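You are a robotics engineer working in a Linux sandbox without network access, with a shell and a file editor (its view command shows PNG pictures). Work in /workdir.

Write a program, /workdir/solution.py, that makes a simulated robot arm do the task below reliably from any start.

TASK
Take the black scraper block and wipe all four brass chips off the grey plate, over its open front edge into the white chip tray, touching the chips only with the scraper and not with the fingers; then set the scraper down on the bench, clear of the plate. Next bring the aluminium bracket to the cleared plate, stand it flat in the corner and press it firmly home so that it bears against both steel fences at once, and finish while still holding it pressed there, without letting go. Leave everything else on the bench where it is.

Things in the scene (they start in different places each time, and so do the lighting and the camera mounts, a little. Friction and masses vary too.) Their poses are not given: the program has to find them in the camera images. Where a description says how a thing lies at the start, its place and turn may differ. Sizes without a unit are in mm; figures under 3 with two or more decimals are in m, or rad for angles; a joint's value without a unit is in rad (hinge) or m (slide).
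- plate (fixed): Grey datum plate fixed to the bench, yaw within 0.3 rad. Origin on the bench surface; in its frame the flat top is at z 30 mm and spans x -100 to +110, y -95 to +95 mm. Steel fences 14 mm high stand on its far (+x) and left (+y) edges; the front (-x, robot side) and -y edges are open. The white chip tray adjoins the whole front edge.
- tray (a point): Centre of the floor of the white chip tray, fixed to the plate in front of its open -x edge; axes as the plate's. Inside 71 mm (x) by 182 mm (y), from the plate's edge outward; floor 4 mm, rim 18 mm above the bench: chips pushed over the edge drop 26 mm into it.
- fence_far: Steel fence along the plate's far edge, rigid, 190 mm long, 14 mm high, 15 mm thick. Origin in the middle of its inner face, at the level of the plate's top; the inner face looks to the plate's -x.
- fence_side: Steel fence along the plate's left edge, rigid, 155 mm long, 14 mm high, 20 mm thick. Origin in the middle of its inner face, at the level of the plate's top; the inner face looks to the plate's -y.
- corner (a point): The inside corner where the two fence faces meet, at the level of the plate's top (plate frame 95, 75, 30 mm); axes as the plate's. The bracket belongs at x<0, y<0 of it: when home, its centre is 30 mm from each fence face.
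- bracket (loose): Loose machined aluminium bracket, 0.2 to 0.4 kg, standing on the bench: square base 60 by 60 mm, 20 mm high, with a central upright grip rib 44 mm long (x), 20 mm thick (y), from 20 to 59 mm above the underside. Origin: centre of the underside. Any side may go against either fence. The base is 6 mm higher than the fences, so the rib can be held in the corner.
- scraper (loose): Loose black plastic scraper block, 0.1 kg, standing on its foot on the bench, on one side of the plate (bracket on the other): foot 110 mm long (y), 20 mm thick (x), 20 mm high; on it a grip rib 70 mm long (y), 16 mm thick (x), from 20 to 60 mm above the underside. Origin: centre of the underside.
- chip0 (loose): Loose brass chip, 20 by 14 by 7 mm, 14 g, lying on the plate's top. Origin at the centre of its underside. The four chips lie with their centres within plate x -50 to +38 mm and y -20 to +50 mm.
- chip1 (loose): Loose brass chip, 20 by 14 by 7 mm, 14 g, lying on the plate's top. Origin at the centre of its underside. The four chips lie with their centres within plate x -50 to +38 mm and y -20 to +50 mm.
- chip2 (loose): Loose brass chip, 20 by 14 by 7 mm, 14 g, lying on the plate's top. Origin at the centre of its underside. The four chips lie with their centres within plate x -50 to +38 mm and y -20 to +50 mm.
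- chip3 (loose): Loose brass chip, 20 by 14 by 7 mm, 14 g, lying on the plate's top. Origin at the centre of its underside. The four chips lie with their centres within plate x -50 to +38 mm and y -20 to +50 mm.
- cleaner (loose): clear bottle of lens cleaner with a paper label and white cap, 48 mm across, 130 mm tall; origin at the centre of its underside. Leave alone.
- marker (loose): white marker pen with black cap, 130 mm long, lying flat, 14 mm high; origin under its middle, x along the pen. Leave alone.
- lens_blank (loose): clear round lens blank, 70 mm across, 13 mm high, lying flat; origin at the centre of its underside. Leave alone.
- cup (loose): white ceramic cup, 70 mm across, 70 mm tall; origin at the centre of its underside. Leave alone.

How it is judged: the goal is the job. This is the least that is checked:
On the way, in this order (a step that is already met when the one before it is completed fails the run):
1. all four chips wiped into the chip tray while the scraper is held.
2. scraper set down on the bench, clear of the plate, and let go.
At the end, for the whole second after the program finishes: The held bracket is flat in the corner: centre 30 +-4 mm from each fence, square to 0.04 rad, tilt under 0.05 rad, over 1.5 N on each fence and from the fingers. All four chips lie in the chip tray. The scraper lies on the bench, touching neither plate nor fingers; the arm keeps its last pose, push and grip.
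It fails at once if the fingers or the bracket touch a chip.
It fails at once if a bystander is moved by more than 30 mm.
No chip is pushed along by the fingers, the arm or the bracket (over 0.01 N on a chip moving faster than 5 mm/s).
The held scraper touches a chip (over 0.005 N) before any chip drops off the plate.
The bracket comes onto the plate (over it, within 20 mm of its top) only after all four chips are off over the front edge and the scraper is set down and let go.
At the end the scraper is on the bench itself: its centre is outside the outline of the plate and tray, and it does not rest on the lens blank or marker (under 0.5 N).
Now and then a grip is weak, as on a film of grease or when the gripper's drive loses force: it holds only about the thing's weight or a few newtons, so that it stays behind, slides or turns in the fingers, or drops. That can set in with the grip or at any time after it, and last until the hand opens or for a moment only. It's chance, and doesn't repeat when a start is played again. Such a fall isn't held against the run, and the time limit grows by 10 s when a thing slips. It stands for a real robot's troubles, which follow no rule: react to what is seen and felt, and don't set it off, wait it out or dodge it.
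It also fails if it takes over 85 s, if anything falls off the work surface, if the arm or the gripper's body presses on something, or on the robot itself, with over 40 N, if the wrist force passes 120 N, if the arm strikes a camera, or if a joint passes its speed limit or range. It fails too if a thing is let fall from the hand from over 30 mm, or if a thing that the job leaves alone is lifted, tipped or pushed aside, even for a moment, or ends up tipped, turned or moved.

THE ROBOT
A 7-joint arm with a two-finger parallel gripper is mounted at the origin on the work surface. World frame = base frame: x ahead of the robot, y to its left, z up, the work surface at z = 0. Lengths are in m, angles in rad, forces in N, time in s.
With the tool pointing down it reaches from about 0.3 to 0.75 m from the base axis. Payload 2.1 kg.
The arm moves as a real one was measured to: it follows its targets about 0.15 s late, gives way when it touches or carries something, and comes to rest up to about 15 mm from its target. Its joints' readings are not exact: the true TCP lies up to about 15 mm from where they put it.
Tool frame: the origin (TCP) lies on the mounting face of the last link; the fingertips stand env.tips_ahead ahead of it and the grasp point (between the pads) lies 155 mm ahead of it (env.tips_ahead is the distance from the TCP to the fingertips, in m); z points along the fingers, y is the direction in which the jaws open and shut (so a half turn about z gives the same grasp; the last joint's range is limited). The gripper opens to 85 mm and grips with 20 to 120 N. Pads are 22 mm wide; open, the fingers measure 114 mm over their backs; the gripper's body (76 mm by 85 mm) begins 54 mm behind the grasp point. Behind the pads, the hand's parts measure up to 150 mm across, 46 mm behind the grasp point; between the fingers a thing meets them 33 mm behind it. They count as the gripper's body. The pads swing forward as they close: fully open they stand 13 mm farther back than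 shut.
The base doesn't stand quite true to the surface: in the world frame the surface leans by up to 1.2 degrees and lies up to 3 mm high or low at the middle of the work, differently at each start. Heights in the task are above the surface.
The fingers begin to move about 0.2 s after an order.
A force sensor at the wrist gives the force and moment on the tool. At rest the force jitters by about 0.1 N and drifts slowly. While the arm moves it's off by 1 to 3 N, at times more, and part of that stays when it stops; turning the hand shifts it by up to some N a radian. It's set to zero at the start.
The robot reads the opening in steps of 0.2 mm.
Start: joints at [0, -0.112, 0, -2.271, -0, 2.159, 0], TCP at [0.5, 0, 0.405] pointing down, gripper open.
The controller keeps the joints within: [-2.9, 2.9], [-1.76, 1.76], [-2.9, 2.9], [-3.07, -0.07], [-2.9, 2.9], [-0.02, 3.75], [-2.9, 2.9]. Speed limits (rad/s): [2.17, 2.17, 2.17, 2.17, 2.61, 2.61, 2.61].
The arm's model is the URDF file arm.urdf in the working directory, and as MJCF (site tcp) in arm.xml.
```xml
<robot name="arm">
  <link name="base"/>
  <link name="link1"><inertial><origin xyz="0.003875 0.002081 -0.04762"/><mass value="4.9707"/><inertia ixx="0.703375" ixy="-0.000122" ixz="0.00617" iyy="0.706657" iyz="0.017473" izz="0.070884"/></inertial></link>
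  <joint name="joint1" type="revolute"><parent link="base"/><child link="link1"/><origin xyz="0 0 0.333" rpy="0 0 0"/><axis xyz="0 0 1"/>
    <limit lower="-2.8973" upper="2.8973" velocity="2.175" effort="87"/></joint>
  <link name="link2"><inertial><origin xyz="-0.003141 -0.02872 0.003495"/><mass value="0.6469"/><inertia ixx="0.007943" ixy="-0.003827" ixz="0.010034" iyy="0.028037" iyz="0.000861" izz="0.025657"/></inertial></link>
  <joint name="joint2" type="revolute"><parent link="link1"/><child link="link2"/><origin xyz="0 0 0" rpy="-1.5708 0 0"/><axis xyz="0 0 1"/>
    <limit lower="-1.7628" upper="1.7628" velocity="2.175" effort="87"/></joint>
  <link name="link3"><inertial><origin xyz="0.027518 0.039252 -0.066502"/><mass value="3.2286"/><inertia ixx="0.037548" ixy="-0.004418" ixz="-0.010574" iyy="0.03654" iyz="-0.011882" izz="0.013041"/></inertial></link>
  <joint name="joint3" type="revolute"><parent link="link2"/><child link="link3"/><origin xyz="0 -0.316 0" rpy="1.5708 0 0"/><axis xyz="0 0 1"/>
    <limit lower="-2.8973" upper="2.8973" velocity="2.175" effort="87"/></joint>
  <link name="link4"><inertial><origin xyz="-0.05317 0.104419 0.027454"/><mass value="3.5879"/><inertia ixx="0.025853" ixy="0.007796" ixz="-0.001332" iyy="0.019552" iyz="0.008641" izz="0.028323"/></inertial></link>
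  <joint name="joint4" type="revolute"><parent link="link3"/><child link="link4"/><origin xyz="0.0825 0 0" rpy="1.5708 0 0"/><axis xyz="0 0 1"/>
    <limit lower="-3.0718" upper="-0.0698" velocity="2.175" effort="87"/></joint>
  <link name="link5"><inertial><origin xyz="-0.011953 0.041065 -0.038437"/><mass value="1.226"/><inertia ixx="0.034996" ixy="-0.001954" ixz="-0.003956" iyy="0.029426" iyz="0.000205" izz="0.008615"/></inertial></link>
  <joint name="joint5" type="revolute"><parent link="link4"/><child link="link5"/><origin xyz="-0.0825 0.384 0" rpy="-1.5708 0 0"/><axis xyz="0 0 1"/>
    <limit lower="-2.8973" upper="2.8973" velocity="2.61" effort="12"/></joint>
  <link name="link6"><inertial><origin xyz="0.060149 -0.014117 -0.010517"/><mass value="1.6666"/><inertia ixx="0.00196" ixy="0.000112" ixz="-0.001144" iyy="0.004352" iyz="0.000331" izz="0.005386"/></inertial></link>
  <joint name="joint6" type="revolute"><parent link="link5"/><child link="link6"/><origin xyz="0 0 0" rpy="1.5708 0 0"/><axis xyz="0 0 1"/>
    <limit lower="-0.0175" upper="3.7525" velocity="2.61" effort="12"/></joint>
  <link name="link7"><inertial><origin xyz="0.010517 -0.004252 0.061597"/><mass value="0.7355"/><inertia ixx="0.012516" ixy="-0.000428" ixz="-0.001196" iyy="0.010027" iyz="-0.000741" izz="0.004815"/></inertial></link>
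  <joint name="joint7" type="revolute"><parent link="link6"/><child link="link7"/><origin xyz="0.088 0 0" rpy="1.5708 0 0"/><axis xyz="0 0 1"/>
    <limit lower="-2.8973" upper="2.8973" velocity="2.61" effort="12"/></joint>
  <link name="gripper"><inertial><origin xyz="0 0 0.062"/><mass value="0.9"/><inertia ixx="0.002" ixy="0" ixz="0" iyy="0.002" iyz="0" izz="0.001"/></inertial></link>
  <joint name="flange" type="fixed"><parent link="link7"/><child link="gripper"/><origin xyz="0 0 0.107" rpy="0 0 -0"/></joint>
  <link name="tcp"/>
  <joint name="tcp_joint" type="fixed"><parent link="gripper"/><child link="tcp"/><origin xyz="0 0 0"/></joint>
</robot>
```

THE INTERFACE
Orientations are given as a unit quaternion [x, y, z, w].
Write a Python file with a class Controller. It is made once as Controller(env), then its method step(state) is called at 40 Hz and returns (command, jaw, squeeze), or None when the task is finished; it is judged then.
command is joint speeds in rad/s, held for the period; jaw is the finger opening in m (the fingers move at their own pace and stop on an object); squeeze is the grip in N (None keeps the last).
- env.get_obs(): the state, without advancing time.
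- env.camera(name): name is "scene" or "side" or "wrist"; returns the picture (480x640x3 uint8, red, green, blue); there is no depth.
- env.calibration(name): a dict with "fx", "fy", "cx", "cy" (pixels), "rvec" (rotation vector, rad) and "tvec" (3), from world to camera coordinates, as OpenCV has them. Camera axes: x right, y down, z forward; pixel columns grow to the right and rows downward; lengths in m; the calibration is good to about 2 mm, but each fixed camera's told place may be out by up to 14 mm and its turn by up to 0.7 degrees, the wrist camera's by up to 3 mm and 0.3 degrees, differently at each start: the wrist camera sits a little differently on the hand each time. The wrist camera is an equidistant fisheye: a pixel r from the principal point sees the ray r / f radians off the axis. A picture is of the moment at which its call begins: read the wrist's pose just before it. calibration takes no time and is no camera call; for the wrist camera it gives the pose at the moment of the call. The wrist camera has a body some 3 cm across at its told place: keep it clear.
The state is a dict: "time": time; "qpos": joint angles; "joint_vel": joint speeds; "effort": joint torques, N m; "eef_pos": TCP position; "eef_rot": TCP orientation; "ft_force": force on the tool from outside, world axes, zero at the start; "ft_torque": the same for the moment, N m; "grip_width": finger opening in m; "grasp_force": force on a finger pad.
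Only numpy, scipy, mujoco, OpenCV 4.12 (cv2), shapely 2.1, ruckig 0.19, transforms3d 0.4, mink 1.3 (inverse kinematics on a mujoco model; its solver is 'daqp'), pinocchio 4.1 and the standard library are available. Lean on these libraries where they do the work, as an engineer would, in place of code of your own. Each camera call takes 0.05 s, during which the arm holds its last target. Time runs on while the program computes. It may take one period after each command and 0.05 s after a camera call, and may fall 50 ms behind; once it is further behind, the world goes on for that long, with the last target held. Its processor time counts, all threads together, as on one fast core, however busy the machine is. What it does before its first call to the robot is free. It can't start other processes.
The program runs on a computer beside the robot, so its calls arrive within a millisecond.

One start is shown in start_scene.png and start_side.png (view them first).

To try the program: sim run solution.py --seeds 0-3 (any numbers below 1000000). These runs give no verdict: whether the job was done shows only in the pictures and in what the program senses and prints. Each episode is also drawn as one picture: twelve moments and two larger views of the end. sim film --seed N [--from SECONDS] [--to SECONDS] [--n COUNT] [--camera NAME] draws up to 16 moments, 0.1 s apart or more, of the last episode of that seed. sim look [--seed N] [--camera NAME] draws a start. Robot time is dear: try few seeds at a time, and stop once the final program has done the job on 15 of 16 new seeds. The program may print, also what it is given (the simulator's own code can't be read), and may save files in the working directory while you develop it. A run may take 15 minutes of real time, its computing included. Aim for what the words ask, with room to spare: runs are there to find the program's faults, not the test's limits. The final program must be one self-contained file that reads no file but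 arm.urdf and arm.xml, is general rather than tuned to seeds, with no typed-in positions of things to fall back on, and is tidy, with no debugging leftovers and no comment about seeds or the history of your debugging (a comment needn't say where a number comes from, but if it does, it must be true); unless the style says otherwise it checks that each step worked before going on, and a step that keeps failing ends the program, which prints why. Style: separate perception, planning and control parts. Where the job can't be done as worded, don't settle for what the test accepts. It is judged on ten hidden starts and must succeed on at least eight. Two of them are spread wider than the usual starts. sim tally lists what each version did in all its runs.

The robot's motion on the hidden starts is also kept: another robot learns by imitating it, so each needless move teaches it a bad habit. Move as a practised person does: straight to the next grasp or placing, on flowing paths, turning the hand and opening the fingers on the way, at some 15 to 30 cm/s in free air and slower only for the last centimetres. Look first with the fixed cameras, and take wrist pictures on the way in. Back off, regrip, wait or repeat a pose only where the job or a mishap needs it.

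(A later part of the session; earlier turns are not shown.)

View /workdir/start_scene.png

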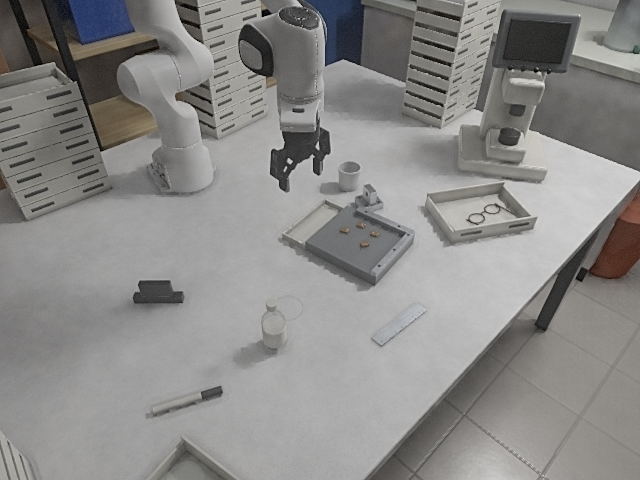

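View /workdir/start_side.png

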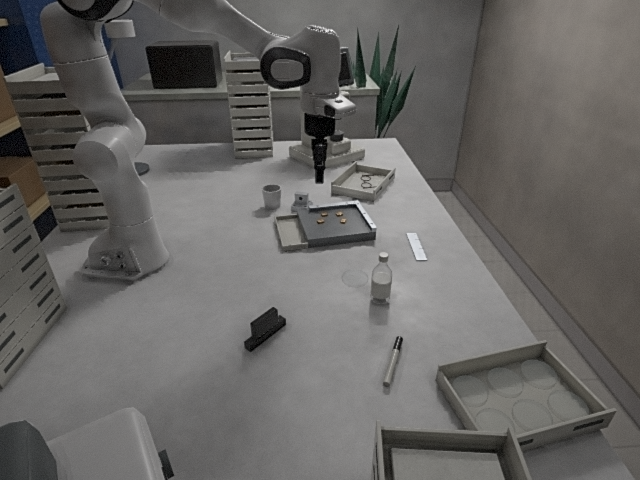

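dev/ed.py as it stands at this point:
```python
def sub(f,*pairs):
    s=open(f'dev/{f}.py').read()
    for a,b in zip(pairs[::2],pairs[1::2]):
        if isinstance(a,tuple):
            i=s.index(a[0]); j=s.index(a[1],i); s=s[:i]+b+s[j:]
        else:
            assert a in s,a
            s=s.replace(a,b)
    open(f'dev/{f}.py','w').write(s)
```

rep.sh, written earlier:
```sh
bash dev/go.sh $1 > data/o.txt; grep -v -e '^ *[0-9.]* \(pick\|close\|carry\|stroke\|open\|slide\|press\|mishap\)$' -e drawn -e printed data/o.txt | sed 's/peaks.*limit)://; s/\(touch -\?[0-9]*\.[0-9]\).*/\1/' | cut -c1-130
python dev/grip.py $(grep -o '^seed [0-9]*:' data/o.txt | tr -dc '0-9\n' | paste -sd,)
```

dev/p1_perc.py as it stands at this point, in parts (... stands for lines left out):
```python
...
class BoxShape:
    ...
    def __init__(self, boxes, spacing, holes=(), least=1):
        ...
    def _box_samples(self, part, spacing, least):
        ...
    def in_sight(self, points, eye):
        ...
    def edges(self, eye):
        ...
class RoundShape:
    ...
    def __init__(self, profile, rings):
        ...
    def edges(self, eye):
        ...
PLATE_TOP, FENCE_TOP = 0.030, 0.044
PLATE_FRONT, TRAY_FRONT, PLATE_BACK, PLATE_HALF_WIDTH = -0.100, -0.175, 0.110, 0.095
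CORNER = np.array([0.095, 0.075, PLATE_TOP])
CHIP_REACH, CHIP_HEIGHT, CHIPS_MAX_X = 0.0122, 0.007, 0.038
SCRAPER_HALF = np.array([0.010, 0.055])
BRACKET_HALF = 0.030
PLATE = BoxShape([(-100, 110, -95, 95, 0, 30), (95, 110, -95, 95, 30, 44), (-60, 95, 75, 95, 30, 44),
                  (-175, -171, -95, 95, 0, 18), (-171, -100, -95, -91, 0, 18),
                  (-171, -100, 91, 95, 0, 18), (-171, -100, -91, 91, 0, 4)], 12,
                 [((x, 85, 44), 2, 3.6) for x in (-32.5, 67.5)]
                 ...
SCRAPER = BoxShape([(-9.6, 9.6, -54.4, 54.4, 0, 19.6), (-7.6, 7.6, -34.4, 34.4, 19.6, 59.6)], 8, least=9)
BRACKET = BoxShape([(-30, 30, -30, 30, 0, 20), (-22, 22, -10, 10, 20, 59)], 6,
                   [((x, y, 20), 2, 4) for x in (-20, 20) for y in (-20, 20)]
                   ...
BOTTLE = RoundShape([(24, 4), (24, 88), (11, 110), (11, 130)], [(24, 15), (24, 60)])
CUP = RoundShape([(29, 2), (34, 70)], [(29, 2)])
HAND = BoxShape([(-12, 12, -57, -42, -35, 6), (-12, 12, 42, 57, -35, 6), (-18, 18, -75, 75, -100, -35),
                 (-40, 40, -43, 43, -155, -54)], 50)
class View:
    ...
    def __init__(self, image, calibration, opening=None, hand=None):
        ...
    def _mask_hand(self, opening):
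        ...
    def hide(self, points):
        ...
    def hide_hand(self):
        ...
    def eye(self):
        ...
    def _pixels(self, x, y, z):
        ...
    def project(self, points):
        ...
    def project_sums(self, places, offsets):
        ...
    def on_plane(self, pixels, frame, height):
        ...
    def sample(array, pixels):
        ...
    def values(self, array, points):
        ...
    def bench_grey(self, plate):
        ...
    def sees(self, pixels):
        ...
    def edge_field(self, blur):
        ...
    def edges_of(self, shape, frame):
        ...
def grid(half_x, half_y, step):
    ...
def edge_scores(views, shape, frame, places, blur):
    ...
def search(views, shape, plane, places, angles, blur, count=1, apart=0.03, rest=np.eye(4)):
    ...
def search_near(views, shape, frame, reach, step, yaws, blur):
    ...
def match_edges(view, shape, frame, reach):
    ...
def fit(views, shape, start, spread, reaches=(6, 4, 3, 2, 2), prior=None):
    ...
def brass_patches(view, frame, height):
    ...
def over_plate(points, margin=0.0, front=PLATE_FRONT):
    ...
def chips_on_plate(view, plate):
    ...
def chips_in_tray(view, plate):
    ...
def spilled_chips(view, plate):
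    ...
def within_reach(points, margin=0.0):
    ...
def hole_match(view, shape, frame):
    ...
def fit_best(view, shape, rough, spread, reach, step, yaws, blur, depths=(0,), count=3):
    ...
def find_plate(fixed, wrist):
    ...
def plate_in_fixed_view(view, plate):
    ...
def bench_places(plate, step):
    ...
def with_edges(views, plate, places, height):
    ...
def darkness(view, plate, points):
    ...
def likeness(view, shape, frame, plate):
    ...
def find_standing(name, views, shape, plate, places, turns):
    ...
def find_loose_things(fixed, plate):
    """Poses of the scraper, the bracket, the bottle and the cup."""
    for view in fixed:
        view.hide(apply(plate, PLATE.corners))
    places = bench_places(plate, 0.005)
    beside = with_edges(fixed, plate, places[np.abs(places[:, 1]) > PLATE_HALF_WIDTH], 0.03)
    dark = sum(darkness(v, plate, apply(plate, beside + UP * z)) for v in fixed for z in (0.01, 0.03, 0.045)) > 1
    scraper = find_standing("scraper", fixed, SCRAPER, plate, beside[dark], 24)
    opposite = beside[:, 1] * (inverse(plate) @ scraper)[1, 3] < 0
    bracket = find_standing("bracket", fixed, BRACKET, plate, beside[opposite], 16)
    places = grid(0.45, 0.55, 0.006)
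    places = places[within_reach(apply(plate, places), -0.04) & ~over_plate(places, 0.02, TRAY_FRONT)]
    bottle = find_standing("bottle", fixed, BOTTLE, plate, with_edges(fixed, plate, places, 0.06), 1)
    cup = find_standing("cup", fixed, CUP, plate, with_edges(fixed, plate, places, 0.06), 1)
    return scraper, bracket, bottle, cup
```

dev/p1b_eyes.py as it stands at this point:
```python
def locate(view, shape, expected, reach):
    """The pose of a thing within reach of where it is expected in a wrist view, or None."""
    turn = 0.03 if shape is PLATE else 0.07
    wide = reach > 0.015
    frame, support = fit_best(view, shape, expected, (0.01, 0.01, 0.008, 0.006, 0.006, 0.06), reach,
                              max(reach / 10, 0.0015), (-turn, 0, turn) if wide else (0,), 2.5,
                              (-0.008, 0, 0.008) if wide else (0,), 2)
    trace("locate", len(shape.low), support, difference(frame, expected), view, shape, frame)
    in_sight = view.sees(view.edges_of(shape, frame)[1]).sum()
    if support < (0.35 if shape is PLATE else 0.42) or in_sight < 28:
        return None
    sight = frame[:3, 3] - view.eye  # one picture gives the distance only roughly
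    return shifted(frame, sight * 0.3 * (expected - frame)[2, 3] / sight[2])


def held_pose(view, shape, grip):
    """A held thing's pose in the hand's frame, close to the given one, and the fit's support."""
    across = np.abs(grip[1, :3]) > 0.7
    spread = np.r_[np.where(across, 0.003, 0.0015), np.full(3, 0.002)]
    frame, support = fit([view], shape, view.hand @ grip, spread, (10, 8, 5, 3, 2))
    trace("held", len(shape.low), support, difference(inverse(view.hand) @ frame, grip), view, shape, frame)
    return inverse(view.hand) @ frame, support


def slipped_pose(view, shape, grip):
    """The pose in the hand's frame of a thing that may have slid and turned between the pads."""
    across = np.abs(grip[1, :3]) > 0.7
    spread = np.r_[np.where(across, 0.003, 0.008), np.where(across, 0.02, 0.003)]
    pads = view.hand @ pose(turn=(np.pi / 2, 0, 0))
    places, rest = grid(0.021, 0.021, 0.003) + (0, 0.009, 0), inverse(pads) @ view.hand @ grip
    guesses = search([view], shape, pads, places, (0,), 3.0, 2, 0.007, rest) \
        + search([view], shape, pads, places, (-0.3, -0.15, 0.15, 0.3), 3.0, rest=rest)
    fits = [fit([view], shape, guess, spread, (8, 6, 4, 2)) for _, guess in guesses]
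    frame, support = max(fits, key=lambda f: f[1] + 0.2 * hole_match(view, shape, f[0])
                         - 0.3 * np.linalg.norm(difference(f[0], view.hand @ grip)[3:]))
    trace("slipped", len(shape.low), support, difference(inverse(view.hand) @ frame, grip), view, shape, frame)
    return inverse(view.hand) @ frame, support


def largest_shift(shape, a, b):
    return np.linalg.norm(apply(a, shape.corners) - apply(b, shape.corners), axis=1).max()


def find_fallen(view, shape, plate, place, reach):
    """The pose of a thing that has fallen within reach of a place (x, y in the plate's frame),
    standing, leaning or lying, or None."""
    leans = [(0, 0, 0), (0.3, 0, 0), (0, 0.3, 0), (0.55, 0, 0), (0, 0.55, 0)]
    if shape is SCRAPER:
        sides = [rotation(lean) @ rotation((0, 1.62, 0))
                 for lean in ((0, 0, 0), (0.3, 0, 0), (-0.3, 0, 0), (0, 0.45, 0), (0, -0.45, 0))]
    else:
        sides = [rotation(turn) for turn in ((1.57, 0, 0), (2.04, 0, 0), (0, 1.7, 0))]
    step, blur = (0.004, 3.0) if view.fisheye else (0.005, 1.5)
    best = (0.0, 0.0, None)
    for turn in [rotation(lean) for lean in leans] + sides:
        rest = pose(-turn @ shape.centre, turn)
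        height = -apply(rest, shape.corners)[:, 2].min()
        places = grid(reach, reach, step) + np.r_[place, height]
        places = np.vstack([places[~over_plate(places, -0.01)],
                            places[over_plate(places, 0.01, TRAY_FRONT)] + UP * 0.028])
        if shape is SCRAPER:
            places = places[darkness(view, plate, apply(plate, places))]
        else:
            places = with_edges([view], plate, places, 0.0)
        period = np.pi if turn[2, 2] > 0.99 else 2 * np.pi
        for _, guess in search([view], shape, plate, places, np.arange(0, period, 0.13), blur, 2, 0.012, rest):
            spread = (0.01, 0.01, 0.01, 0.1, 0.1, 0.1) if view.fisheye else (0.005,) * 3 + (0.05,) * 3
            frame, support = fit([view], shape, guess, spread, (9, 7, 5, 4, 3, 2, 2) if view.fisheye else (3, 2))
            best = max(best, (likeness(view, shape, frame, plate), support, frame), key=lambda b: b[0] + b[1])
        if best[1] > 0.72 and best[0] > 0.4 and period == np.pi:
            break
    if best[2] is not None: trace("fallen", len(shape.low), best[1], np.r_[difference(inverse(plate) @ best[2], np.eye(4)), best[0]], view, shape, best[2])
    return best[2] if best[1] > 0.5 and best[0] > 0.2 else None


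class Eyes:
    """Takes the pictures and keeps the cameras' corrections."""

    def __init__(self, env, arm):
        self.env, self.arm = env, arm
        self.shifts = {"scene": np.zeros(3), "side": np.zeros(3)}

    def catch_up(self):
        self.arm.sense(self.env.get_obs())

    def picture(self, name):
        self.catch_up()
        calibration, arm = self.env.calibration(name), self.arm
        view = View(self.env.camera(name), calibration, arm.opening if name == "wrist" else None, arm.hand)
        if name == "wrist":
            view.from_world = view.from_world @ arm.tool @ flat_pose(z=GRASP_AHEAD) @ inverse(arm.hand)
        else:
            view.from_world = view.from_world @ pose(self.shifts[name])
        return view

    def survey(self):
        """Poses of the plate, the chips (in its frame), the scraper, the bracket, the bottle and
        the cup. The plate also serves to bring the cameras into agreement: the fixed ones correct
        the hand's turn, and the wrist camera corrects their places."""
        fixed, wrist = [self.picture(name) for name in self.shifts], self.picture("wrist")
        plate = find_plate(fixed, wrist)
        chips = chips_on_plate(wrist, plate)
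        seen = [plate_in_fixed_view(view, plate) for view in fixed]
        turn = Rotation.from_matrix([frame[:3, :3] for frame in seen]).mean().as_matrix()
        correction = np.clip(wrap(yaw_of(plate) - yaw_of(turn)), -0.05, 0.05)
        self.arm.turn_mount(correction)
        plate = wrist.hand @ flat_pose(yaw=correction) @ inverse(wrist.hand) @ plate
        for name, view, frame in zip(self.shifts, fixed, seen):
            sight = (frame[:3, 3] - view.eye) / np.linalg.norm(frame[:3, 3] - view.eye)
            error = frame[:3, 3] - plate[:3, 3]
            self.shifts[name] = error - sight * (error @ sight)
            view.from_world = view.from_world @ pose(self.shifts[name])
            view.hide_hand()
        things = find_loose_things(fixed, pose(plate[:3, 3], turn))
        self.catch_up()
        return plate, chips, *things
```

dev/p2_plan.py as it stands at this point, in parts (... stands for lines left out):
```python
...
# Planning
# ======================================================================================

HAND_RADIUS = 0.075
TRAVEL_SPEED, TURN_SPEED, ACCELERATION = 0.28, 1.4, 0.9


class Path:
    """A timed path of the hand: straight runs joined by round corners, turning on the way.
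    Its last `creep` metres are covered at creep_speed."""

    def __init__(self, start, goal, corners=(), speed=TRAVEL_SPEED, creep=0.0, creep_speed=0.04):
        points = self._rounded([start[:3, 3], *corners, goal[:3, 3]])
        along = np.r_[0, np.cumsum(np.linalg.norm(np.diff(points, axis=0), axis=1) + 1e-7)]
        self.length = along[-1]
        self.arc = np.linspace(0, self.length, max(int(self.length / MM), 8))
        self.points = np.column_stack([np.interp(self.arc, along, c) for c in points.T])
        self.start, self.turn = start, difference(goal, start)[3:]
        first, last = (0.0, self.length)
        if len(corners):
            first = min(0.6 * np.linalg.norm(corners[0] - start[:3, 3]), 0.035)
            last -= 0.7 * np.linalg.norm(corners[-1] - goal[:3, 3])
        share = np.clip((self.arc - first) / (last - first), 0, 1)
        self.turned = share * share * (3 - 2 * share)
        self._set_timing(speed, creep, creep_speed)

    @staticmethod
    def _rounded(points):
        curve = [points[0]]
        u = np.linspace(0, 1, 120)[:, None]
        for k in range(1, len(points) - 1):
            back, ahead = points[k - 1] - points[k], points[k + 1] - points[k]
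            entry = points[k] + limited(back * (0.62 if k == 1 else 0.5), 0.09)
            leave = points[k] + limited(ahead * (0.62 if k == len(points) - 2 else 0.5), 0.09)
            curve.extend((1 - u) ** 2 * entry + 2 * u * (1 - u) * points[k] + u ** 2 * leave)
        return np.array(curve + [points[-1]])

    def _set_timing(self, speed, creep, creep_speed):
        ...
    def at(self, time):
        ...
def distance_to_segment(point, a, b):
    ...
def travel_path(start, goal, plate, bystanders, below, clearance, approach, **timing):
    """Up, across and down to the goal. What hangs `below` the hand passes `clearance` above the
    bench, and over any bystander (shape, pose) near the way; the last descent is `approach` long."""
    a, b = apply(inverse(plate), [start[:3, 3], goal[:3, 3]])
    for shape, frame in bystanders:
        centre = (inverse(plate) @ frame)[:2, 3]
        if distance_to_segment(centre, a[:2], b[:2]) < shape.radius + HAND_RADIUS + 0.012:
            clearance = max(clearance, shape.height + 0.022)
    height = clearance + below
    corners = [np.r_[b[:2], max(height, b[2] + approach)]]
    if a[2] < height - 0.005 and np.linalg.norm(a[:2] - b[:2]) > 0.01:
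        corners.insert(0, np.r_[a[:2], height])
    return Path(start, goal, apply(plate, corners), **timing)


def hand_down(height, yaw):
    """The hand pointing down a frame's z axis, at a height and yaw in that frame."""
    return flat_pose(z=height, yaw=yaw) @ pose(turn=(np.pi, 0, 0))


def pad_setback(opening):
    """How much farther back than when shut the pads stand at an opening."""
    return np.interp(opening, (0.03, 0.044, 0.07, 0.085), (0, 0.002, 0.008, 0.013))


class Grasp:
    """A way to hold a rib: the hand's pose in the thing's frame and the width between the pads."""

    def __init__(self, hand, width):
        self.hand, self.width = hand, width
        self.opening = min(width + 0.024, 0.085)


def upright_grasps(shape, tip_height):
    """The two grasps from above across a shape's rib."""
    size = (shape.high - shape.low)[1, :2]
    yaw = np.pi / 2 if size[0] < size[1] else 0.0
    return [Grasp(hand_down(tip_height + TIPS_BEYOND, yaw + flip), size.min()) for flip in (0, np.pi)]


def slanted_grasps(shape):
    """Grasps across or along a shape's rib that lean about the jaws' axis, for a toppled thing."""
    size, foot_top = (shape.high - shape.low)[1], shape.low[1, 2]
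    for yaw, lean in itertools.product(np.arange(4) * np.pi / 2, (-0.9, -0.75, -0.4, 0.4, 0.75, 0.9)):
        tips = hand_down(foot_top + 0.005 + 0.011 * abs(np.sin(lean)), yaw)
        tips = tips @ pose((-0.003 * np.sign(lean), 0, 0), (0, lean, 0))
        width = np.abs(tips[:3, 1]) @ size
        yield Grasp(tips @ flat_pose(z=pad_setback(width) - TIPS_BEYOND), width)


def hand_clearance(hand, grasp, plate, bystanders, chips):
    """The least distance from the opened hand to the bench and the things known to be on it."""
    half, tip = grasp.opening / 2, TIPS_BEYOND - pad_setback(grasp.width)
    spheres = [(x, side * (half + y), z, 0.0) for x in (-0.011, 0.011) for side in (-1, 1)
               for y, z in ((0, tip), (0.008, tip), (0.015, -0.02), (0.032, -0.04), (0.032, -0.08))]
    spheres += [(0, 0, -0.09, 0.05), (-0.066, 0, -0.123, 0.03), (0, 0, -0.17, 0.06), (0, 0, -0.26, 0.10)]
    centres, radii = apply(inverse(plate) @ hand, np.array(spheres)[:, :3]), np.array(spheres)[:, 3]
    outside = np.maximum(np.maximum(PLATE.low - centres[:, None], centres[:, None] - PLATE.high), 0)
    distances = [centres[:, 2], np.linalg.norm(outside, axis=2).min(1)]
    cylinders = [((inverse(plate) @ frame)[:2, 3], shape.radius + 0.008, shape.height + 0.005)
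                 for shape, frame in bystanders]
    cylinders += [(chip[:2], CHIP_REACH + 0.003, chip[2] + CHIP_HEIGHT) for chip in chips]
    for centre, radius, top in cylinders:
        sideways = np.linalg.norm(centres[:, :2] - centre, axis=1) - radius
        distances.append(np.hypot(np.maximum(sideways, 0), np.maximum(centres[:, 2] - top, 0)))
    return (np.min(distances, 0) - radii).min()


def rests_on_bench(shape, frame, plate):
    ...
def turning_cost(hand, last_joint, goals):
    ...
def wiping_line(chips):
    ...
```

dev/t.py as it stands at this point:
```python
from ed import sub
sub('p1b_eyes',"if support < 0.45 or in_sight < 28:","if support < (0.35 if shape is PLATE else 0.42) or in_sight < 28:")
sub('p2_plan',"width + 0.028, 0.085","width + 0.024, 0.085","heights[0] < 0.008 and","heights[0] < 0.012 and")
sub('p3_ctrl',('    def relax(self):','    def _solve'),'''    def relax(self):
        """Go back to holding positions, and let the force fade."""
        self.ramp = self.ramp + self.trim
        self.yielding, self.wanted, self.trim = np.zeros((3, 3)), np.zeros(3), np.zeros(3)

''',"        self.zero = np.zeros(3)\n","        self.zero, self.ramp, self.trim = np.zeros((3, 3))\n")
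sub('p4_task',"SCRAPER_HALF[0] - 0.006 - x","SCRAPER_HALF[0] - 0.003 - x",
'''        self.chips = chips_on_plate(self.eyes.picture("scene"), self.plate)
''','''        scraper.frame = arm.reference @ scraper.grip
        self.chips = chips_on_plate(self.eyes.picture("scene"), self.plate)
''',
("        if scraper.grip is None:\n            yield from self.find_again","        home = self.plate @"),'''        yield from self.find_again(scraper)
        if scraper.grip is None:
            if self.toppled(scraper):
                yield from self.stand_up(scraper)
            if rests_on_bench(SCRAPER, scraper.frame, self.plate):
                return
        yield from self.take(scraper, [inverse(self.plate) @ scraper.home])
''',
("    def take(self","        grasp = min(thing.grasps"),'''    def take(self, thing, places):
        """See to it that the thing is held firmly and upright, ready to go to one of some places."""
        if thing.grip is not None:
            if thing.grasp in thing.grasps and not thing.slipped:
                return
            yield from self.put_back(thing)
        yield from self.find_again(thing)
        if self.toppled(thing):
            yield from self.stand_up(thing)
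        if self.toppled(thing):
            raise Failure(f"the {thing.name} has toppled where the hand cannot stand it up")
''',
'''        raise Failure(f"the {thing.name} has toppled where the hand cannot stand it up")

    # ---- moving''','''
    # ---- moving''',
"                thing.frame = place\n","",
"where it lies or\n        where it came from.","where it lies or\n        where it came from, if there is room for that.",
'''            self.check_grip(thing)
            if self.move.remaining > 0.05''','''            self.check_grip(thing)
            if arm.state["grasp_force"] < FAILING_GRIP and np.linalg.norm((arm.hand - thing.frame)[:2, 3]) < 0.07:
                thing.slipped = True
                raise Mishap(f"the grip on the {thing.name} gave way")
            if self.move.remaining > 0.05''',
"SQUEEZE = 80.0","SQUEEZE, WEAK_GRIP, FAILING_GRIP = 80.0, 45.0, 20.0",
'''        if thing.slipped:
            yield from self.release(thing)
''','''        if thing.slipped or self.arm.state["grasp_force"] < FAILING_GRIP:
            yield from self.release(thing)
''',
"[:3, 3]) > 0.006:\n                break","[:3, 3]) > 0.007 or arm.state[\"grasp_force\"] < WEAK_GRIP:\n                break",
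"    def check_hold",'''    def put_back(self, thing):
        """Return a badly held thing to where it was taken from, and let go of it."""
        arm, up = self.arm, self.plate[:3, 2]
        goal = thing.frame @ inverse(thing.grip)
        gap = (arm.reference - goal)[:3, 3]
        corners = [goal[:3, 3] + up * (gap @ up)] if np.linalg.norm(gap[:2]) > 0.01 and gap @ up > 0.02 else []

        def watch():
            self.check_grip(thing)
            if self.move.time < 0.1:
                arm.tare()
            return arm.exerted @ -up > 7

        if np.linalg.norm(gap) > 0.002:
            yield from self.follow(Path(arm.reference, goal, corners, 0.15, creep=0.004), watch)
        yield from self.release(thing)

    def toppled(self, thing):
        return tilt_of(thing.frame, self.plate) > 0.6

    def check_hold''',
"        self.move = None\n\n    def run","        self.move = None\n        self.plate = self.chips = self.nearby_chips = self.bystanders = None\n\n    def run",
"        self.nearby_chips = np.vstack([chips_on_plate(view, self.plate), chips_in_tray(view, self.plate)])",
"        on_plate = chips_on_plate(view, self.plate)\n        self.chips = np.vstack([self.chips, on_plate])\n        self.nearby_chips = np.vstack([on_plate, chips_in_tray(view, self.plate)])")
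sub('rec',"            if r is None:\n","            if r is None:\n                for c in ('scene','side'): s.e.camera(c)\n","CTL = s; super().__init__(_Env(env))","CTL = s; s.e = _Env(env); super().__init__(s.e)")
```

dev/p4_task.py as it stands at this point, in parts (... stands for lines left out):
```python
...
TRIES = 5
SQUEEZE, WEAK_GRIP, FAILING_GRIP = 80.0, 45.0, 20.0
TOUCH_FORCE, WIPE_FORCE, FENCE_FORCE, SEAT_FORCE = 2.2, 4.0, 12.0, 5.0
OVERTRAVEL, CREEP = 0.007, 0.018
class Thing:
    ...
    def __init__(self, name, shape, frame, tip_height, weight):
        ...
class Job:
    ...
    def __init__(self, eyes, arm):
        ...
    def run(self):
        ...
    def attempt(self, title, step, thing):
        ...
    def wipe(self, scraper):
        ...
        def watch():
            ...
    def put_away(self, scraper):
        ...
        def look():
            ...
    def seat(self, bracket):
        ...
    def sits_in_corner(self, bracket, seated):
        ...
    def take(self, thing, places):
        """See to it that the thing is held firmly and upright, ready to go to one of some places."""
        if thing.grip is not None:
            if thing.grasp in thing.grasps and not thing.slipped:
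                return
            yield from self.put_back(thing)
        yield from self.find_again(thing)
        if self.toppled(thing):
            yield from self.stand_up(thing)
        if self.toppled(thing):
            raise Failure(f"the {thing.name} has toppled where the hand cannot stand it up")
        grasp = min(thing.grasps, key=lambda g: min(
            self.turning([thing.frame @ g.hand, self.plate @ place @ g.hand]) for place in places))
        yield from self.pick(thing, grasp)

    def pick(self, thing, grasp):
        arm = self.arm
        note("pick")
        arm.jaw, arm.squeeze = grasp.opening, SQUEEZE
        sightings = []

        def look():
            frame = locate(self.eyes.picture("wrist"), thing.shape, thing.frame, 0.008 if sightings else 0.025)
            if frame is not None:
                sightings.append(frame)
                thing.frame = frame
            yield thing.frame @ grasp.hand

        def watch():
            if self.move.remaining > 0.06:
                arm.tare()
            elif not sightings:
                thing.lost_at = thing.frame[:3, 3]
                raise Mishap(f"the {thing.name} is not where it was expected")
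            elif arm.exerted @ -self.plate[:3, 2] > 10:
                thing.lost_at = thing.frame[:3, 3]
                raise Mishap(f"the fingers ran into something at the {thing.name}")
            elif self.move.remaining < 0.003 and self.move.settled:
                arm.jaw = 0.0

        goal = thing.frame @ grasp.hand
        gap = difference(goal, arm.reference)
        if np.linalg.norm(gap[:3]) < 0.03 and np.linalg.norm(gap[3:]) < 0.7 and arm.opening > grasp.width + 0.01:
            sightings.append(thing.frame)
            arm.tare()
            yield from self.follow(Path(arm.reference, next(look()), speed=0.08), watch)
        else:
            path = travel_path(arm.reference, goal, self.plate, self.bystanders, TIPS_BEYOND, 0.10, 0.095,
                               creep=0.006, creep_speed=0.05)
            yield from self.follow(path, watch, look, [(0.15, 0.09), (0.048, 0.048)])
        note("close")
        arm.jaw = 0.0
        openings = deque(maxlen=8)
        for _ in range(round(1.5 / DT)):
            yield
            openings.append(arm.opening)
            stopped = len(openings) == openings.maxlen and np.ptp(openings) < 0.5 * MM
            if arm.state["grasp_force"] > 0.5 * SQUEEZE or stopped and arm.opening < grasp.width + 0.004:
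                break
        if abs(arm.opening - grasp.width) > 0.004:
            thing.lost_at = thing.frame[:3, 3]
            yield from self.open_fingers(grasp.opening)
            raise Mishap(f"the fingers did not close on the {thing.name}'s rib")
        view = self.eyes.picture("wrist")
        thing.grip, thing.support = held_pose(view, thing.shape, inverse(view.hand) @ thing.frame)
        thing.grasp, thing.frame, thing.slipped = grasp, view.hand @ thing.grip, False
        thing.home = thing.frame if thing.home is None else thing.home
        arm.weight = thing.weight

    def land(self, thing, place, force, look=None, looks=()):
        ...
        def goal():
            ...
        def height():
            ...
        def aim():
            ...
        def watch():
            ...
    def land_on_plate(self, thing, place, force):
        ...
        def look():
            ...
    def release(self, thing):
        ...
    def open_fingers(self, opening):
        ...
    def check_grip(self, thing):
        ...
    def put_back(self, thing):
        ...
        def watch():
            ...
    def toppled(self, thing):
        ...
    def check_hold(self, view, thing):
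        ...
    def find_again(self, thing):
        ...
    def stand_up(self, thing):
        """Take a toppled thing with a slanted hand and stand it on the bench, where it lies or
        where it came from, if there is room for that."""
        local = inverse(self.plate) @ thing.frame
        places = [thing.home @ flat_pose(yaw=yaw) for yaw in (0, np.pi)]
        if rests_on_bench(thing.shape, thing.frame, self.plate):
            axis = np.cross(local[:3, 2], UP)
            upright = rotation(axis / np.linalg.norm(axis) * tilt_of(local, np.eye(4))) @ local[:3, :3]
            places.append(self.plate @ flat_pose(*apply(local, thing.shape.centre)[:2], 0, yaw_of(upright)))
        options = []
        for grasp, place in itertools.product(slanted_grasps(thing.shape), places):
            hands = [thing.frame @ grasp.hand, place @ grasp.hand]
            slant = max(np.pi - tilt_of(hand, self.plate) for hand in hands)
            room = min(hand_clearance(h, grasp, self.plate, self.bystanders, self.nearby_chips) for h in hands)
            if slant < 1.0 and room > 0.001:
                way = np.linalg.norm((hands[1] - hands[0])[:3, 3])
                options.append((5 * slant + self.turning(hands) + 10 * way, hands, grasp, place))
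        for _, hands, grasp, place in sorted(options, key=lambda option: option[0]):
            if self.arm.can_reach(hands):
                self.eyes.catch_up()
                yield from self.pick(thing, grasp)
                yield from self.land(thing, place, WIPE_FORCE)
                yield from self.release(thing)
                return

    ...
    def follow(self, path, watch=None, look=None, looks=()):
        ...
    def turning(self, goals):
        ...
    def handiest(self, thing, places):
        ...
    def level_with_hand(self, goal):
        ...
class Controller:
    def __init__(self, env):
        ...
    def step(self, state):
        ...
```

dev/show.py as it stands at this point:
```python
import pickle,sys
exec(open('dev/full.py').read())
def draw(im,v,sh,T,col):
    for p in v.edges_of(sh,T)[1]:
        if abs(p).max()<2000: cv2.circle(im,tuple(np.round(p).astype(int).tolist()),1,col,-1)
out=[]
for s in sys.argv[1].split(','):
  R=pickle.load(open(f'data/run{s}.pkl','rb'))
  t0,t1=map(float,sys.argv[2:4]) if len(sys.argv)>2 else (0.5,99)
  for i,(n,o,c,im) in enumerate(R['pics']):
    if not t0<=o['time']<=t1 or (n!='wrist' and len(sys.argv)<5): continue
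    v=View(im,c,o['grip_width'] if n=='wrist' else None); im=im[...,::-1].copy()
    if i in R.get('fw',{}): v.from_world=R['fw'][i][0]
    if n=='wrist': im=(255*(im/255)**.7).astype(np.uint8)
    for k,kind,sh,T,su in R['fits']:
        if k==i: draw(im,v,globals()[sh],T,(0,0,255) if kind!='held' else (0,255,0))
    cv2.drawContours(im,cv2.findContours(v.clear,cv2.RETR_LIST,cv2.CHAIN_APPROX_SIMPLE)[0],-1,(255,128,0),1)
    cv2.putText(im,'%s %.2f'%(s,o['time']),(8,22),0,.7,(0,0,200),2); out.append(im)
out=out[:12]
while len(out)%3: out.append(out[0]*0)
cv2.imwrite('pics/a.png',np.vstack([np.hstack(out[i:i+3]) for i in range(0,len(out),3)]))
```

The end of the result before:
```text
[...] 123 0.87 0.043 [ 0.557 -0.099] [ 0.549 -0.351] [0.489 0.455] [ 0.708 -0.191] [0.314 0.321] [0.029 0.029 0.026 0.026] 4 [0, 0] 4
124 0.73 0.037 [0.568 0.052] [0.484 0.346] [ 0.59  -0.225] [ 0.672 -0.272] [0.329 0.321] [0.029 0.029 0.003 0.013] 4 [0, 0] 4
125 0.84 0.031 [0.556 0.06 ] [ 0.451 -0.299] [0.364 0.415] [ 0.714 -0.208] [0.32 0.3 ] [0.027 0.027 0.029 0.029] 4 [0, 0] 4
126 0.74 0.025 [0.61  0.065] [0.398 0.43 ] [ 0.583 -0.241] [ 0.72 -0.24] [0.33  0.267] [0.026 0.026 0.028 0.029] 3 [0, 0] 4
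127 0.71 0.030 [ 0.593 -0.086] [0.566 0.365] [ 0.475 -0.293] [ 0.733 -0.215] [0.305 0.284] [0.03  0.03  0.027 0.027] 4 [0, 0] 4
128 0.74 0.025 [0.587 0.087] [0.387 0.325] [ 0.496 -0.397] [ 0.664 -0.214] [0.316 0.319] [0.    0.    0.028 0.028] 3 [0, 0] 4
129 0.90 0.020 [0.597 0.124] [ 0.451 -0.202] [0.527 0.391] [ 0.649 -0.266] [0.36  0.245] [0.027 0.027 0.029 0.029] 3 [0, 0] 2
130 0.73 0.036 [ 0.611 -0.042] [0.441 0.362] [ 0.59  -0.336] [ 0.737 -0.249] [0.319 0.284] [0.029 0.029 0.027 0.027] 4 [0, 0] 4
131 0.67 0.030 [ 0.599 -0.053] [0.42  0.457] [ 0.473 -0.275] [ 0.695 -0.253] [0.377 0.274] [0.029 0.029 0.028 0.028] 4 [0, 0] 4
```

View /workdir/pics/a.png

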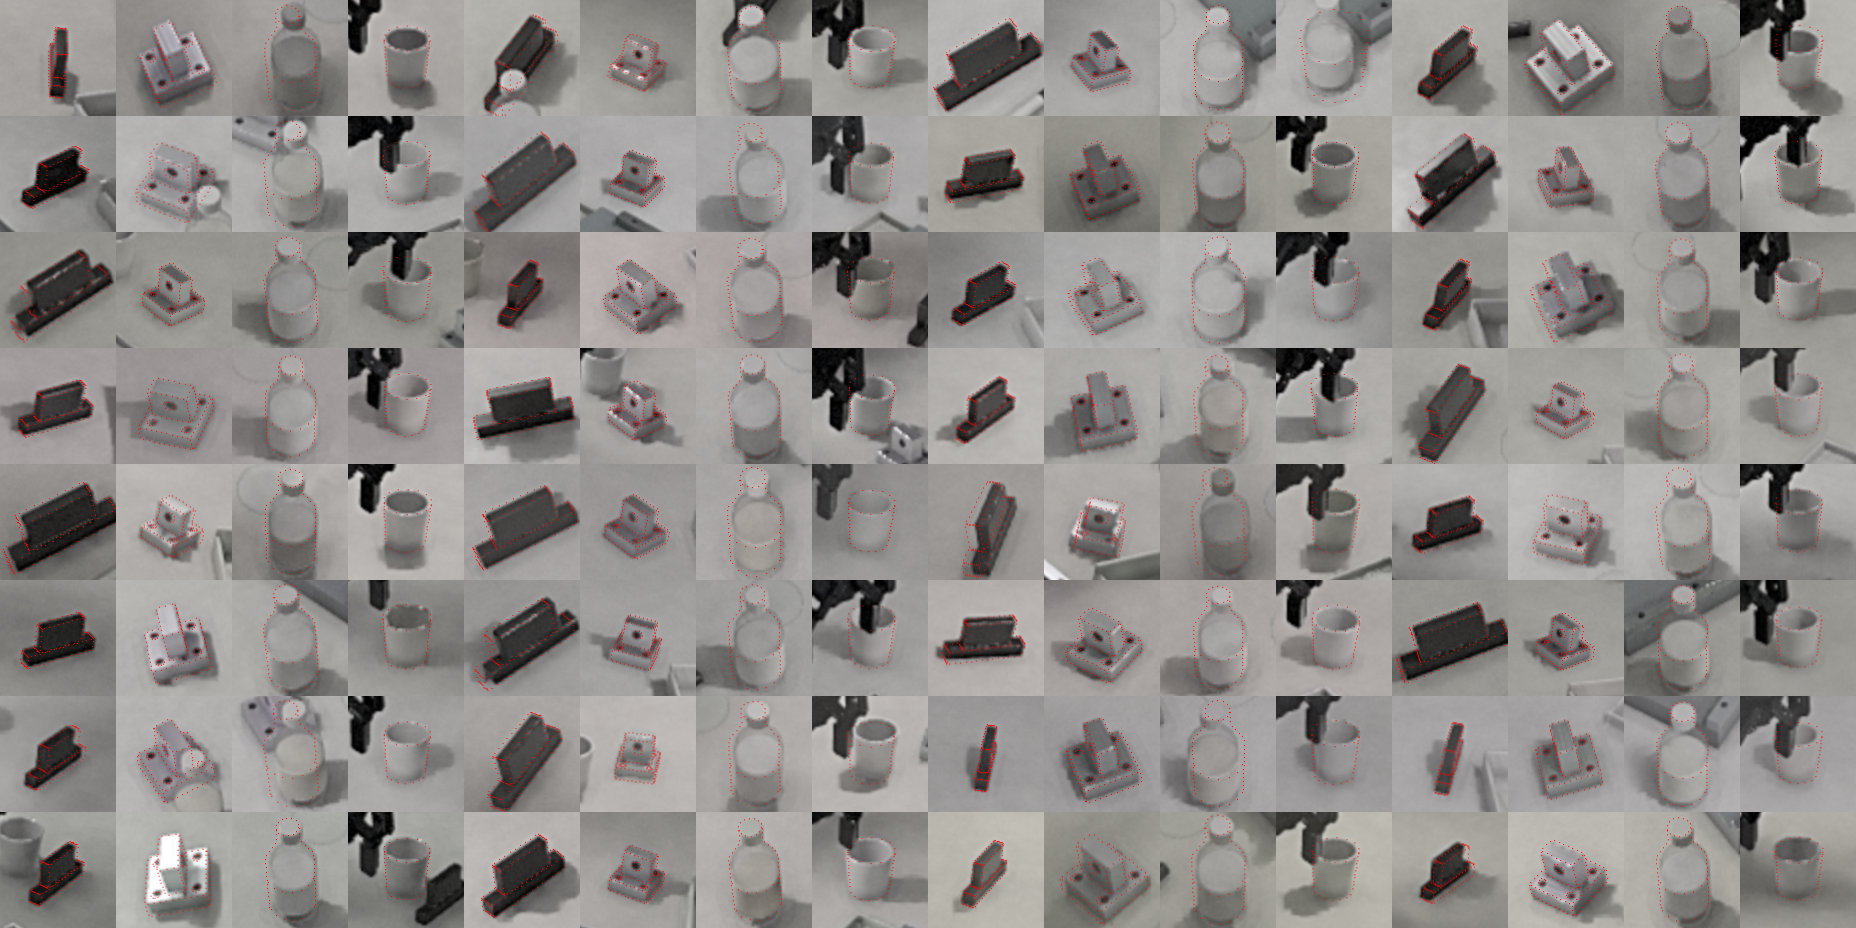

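```bash
cd /workdir; cat > dev/t.py <<'E'
from ed import sub
sub('p1_perc','''    cup = find_standing(''','''    places = places[np.linalg.norm(apply(plate, places) - bottle[:3, 3], axis=1) > BOTTLE.radius + CUP.radius]
    cup = find_standing(''')
sub('p1b_eyes',"-0.05, 0.05)","-0.06, 0.06)")
sub('p2_plan',('class Path:','        along ='),'''class Path:
    """A timed path of the hand: straight runs joined by round corners, turning on the way.
    It neither bends nor turns within the `straight` lengths from its two ends, and its last
    `creep` metres are covered at creep_speed."""

    def __init__(self, start, goal, corners=(), speed=TRAVEL_SPEED, creep=0.0, creep_speed=0.04,
                 straight=(0.0, 0.0)):
        points = self._rounded([start[:3, 3], *corners, goal[:3, 3]], straight)
''',
'''        share = np.clip((self.arc - first)''','''        first, last = max(first, straight[0]), min(last, self.length - straight[1])
        share = np.clip((self.arc - first)''',
"/ (last - first), 0, 1)","/ max(last - first, 1e-6), 0, 1)",
('    def _rounded','            curve.extend'),'''    def _rounded(points, straight):
        def cut(leg, at_end, keep):
            length = np.linalg.norm(leg)
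            return limited(leg, min(0.09, min(0.62 * length, length - keep) if at_end else 0.5 * length))

        curve = [points[0]]
        u = np.linspace(0, 1, 120)[:, None]
        for k in range(1, len(points) - 1):
            entry = points[k] + cut(points[k - 1] - points[k], k == 1, straight[0])
            leave = points[k] + cut(points[k + 1] - points[k], k == len(points) - 2, straight[1])
''',
('    a, b = apply(inverse(plate), [start','def hand_down'),'''    a, b = apply(inverse(plate), [start[:3, 3], goal[:3, 3]])
    straight = np.zeros(2)
    for shape, frame in bystanders:
        centre, near = (inverse(plate) @ frame)[:2, 3], shape.radius + HAND_RADIUS + 0.015
        if distance_to_segment(centre, a[:2], b[:2]) < near:
            clearance = max(clearance, shape.height + 0.028)
        for k, end in enumerate((a, b)):
            if np.linalg.norm(centre - end[:2]) < near:
                straight[k] = max(straight[k], shape.height + below - end[2])
    height = clearance + below
    corners = [np.r_[b[:2], max(height, b[2] + approach)]]
    if a[2] < height - 0.005 and np.linalg.norm(a[:2] - b[:2]) > 0.01:
        corners.insert(0, np.r_[a[:2], height])
    return Path(start, goal, apply(plate, corners), straight=straight, **timing)


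''',
('    def __init__(self, hand, width):','def slanted_grasps'),'''    def __init__(self, hand, width, play=0.024):
        self.hand, self.width = hand, width
        self.opening = min(width + play, 0.085)


def upright_grasps(shape, tip_height):
    """The two usual grasps from above across a shape's rib, then two for tight places, which
    hold it higher and open less."""
    size = (shape.high - shape.low)[1, :2]
    yaw = np.pi / 2 if size[0] < size[1] else 0.0
    return [Grasp(hand_down(tip_height + rise + TIPS_BEYOND, yaw + flip), size.min(), play)
            for rise, play in ((0.0, 0.024), (0.007, 0.016)) for flip in (0, np.pi)]


''',
"(0.015, -0.02), (0.032, -0.04), (0.032, -0.08))]","(0.015, -0.02), (0.032, -0.032), (0.064 - half, -0.07))]")
sub('p4_task',("        grasp = min(thing.grasps","        yield from self.pick(thing, grasp)\n\n    def pick"),'''
        def cost(grasp):
            hand = thing.frame @ grasp.hand
            turning = min(self.turning([hand, self.plate @ place @ grasp.hand]) for place in places)
            room = hand_clearance(hand, grasp, self.plate, self.bystanders, ())
            return turning + 300 * max(0.010 - room, 0) - 30 * grasp.opening

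''',"        yield from self.pick(thing, grasp)\n\n    def pick","        yield from self.pick(thing, min(thing.grasps, key=cost))\n\n    def pick",
"arm.opening > grasp.width + 0.01:","arm.opening > grasp.width + 0.006:")
E
python dev/t.py
cat > dev/chk.py <<'E'
import pickle,sys,cv2,numpy as np
out=[]
for s in sys.argv[1].split(','):
    R=pickle.load(open(f'data/run{s}.pkl','rb')); a=[p[3] for p in R['pics'] if p[0]=='scene']; b=[p[3] for p in R['pics'] if p[0]=='side']
    g=lambda i:cv2.cvtColor(i,cv2.COLOR_RGB2GRAY)
    d=np.dstack([g(a[0]),g(a[0]),g(a[-1])])[130:430,140:460]
    e=cv2.resize(b[-1][170:320,230:390,::-1],None,fx=2,fy=2,interpolation=cv2.INTER_CUBIC)
    im=np.clip(np.hstack([d,e])*1.25,0,255).astype(np.uint8); cv2.putText(im,s,(5,22),0,.7,(0,0,255),2); out.append(im)
while len(out)%3: out.append(out[0]*0)
cv2.imwrite('pics/a.png',np.vstack([np.hstack(out[i:i+3]) for i in range(0,len(out),3)]))
E
bash dev/rep.sh 128,101,124 | grep -v held; python dev/chk.py 101,124,128; cp pics/a.png pics/b.png; python dev/show.py 128,101 2.2 3.7
```

View /workdir/pics/b.png

View /workdir/pics/a.png

```text
seed 128: ran (21.15 s, 0.65 s of it while the program computed)
   {'wrist_N': 19.03, 'joint_speed': 0.74}
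       2.20 locate  sup 0.85 [ 5.1 -0.1  6.3 -0.7  0.5 15. ]
       2.58 locate  sup 0.78 [ 1.2  1.1 -0.  -0.2  1.4 12.4]
       5.40 locate plate sup 0.74 [ 4.8  2.  -0.2  0.2 -0.9  0.4]
    6.08 touch 0.8
    10.25 touch 0.6
       13.62 locate  sup 0.72 [-7.8 -5.5 -1.  -0.3  0.   1.2]
       13.82 locate  sup 0.77 [-0.4 -0.  -1.9 -0.2  1.1  6.9]
       17.60 locate plate sup 0.88 [-3.6 -0.5  0.3  0.  -0.8  0.2]
    18.35 touch 0.1
       19.70 locate plate sup 0.79 [-0.   2.9  0.1 -0.6 -0.9  3.5]
    19.70 end [-0.1 -0.1  0.7  3.2 -2.3  1.8] [14.  12.7 -5.4]
seed 101: ran (23.13 s, 0.96 s of it while the program computed)
   {'wrist_N': 17.57, 'joint_speed': 0.47}
       2.51 locate  sup 0.73 [ -3.  -12.    4.5   0.1   0.2  28. ]
       2.83 locate  sup 0.76 [-1.4  1.1  0.3 -0.1  2.6 -2.5]
    Trouble wiping the plate: the grip on the scraper gave way.
       5.16 locate  sup 0.75 [-1.9  2.   4.1 -0.4 -2.  -2.5]
       7.81 locate plate sup 0.83 [ 0.  -5.7 -1.1 -0.8  0.7  4. ]
    8.41 touch 6.5
    13.08 touch 3.0
       16.66 locate  sup 0.76 [  3.8  17.    1.4   0.   -0.4 -11.4]
       16.83 locate  sup 0.81 [ 0.1  0.9 -0.8 -0.4 -0.7 -7. ]
       19.68 locate plate sup 0.59 [ 3.2  5.8  5.8 -0.6 -0.   6.7]
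    20.36 touch 0.2
       21.68 locate plate sup 0.74 [ -2.   -0.7   1.2   0.   -0.3 -12.7]
    21.68 end [-0.1  1.4 -0.3  1.   0.7 11.7] [12.6 12.9 -5.2]
seed 124: ran (21.67 s, 0.59 s of it while the program computed)
   {'wrist_N': 18.78, 'joint_speed': 0.73}
       2.17 locate  sup 0.91 [-0.3 -2.2  3.4 -0.2 -0.1 11.1]
       2.54 locate  sup 0.73 [-0.7  1.1  0.5 -0.7 -0.6 -9.6]
    Trouble wiping the plate: the grip on the scraper gave way.
       4.87 locate  sup 0.71 [-0.7  0.   4.4  0.1 -1.8  7.7]
       6.92 locate plate sup 0.68 [-0.4  0.7 -0.8  0.3 -0.1  3.8]
    7.49 touch 4.5
    11.49 touch 3.2
       14.54 locate  sup 0.86 [ -4.   -2.6  -1.7   0.9   0.7 -28.2]
       14.87 locate  sup 0.84 [ 0.1  0.8 -1.4 -0.5  0.2 -1.7]
       18.04 locate plate sup 0.92 [ 1.   1.3  0.9 -0.2 -1.  -3.2]
    18.89 touch -1.5
       20.22 locate plate sup 0.83 [-0.5  2.6  0.3 -0.5 -0.2  0.9]
    20.22 end [ 1.1  0.1 -1.3  2.9 -3.8 -3.1] [13.7 12.8 -5.2]
3 run
128 0.80:0/85.5 3.42:62/15.2 3.45:80/14.9 10.25:87/14.9 10.47:0/17.3 14.62:27/19.7 14.70:80/19.0
101 1.11:0/85.5 3.66:63/15.2 3.68:80/14.9 3.83:41/15.4 3.86:24/15.7 3.91:16/15.7 5.06:0/18.2 5.73:62/15.2 5.76:80/14.9 10.06:86/14.9 13.31:0/17.3 17.61:22/19.5 17.68:80/19.0
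124 0.74:0/85.5 3.39:61/15.2 3.42:81/14.9 3.59:34/15.6 3.62:17/15.7 3.74:11/15.9 4.77:0/18.3 5.34:62/15.2 5.37:79/14.9 11.49:86/14.9 11.72:0/17.3 15.67:31/19.7 15.74:79/19.0
```

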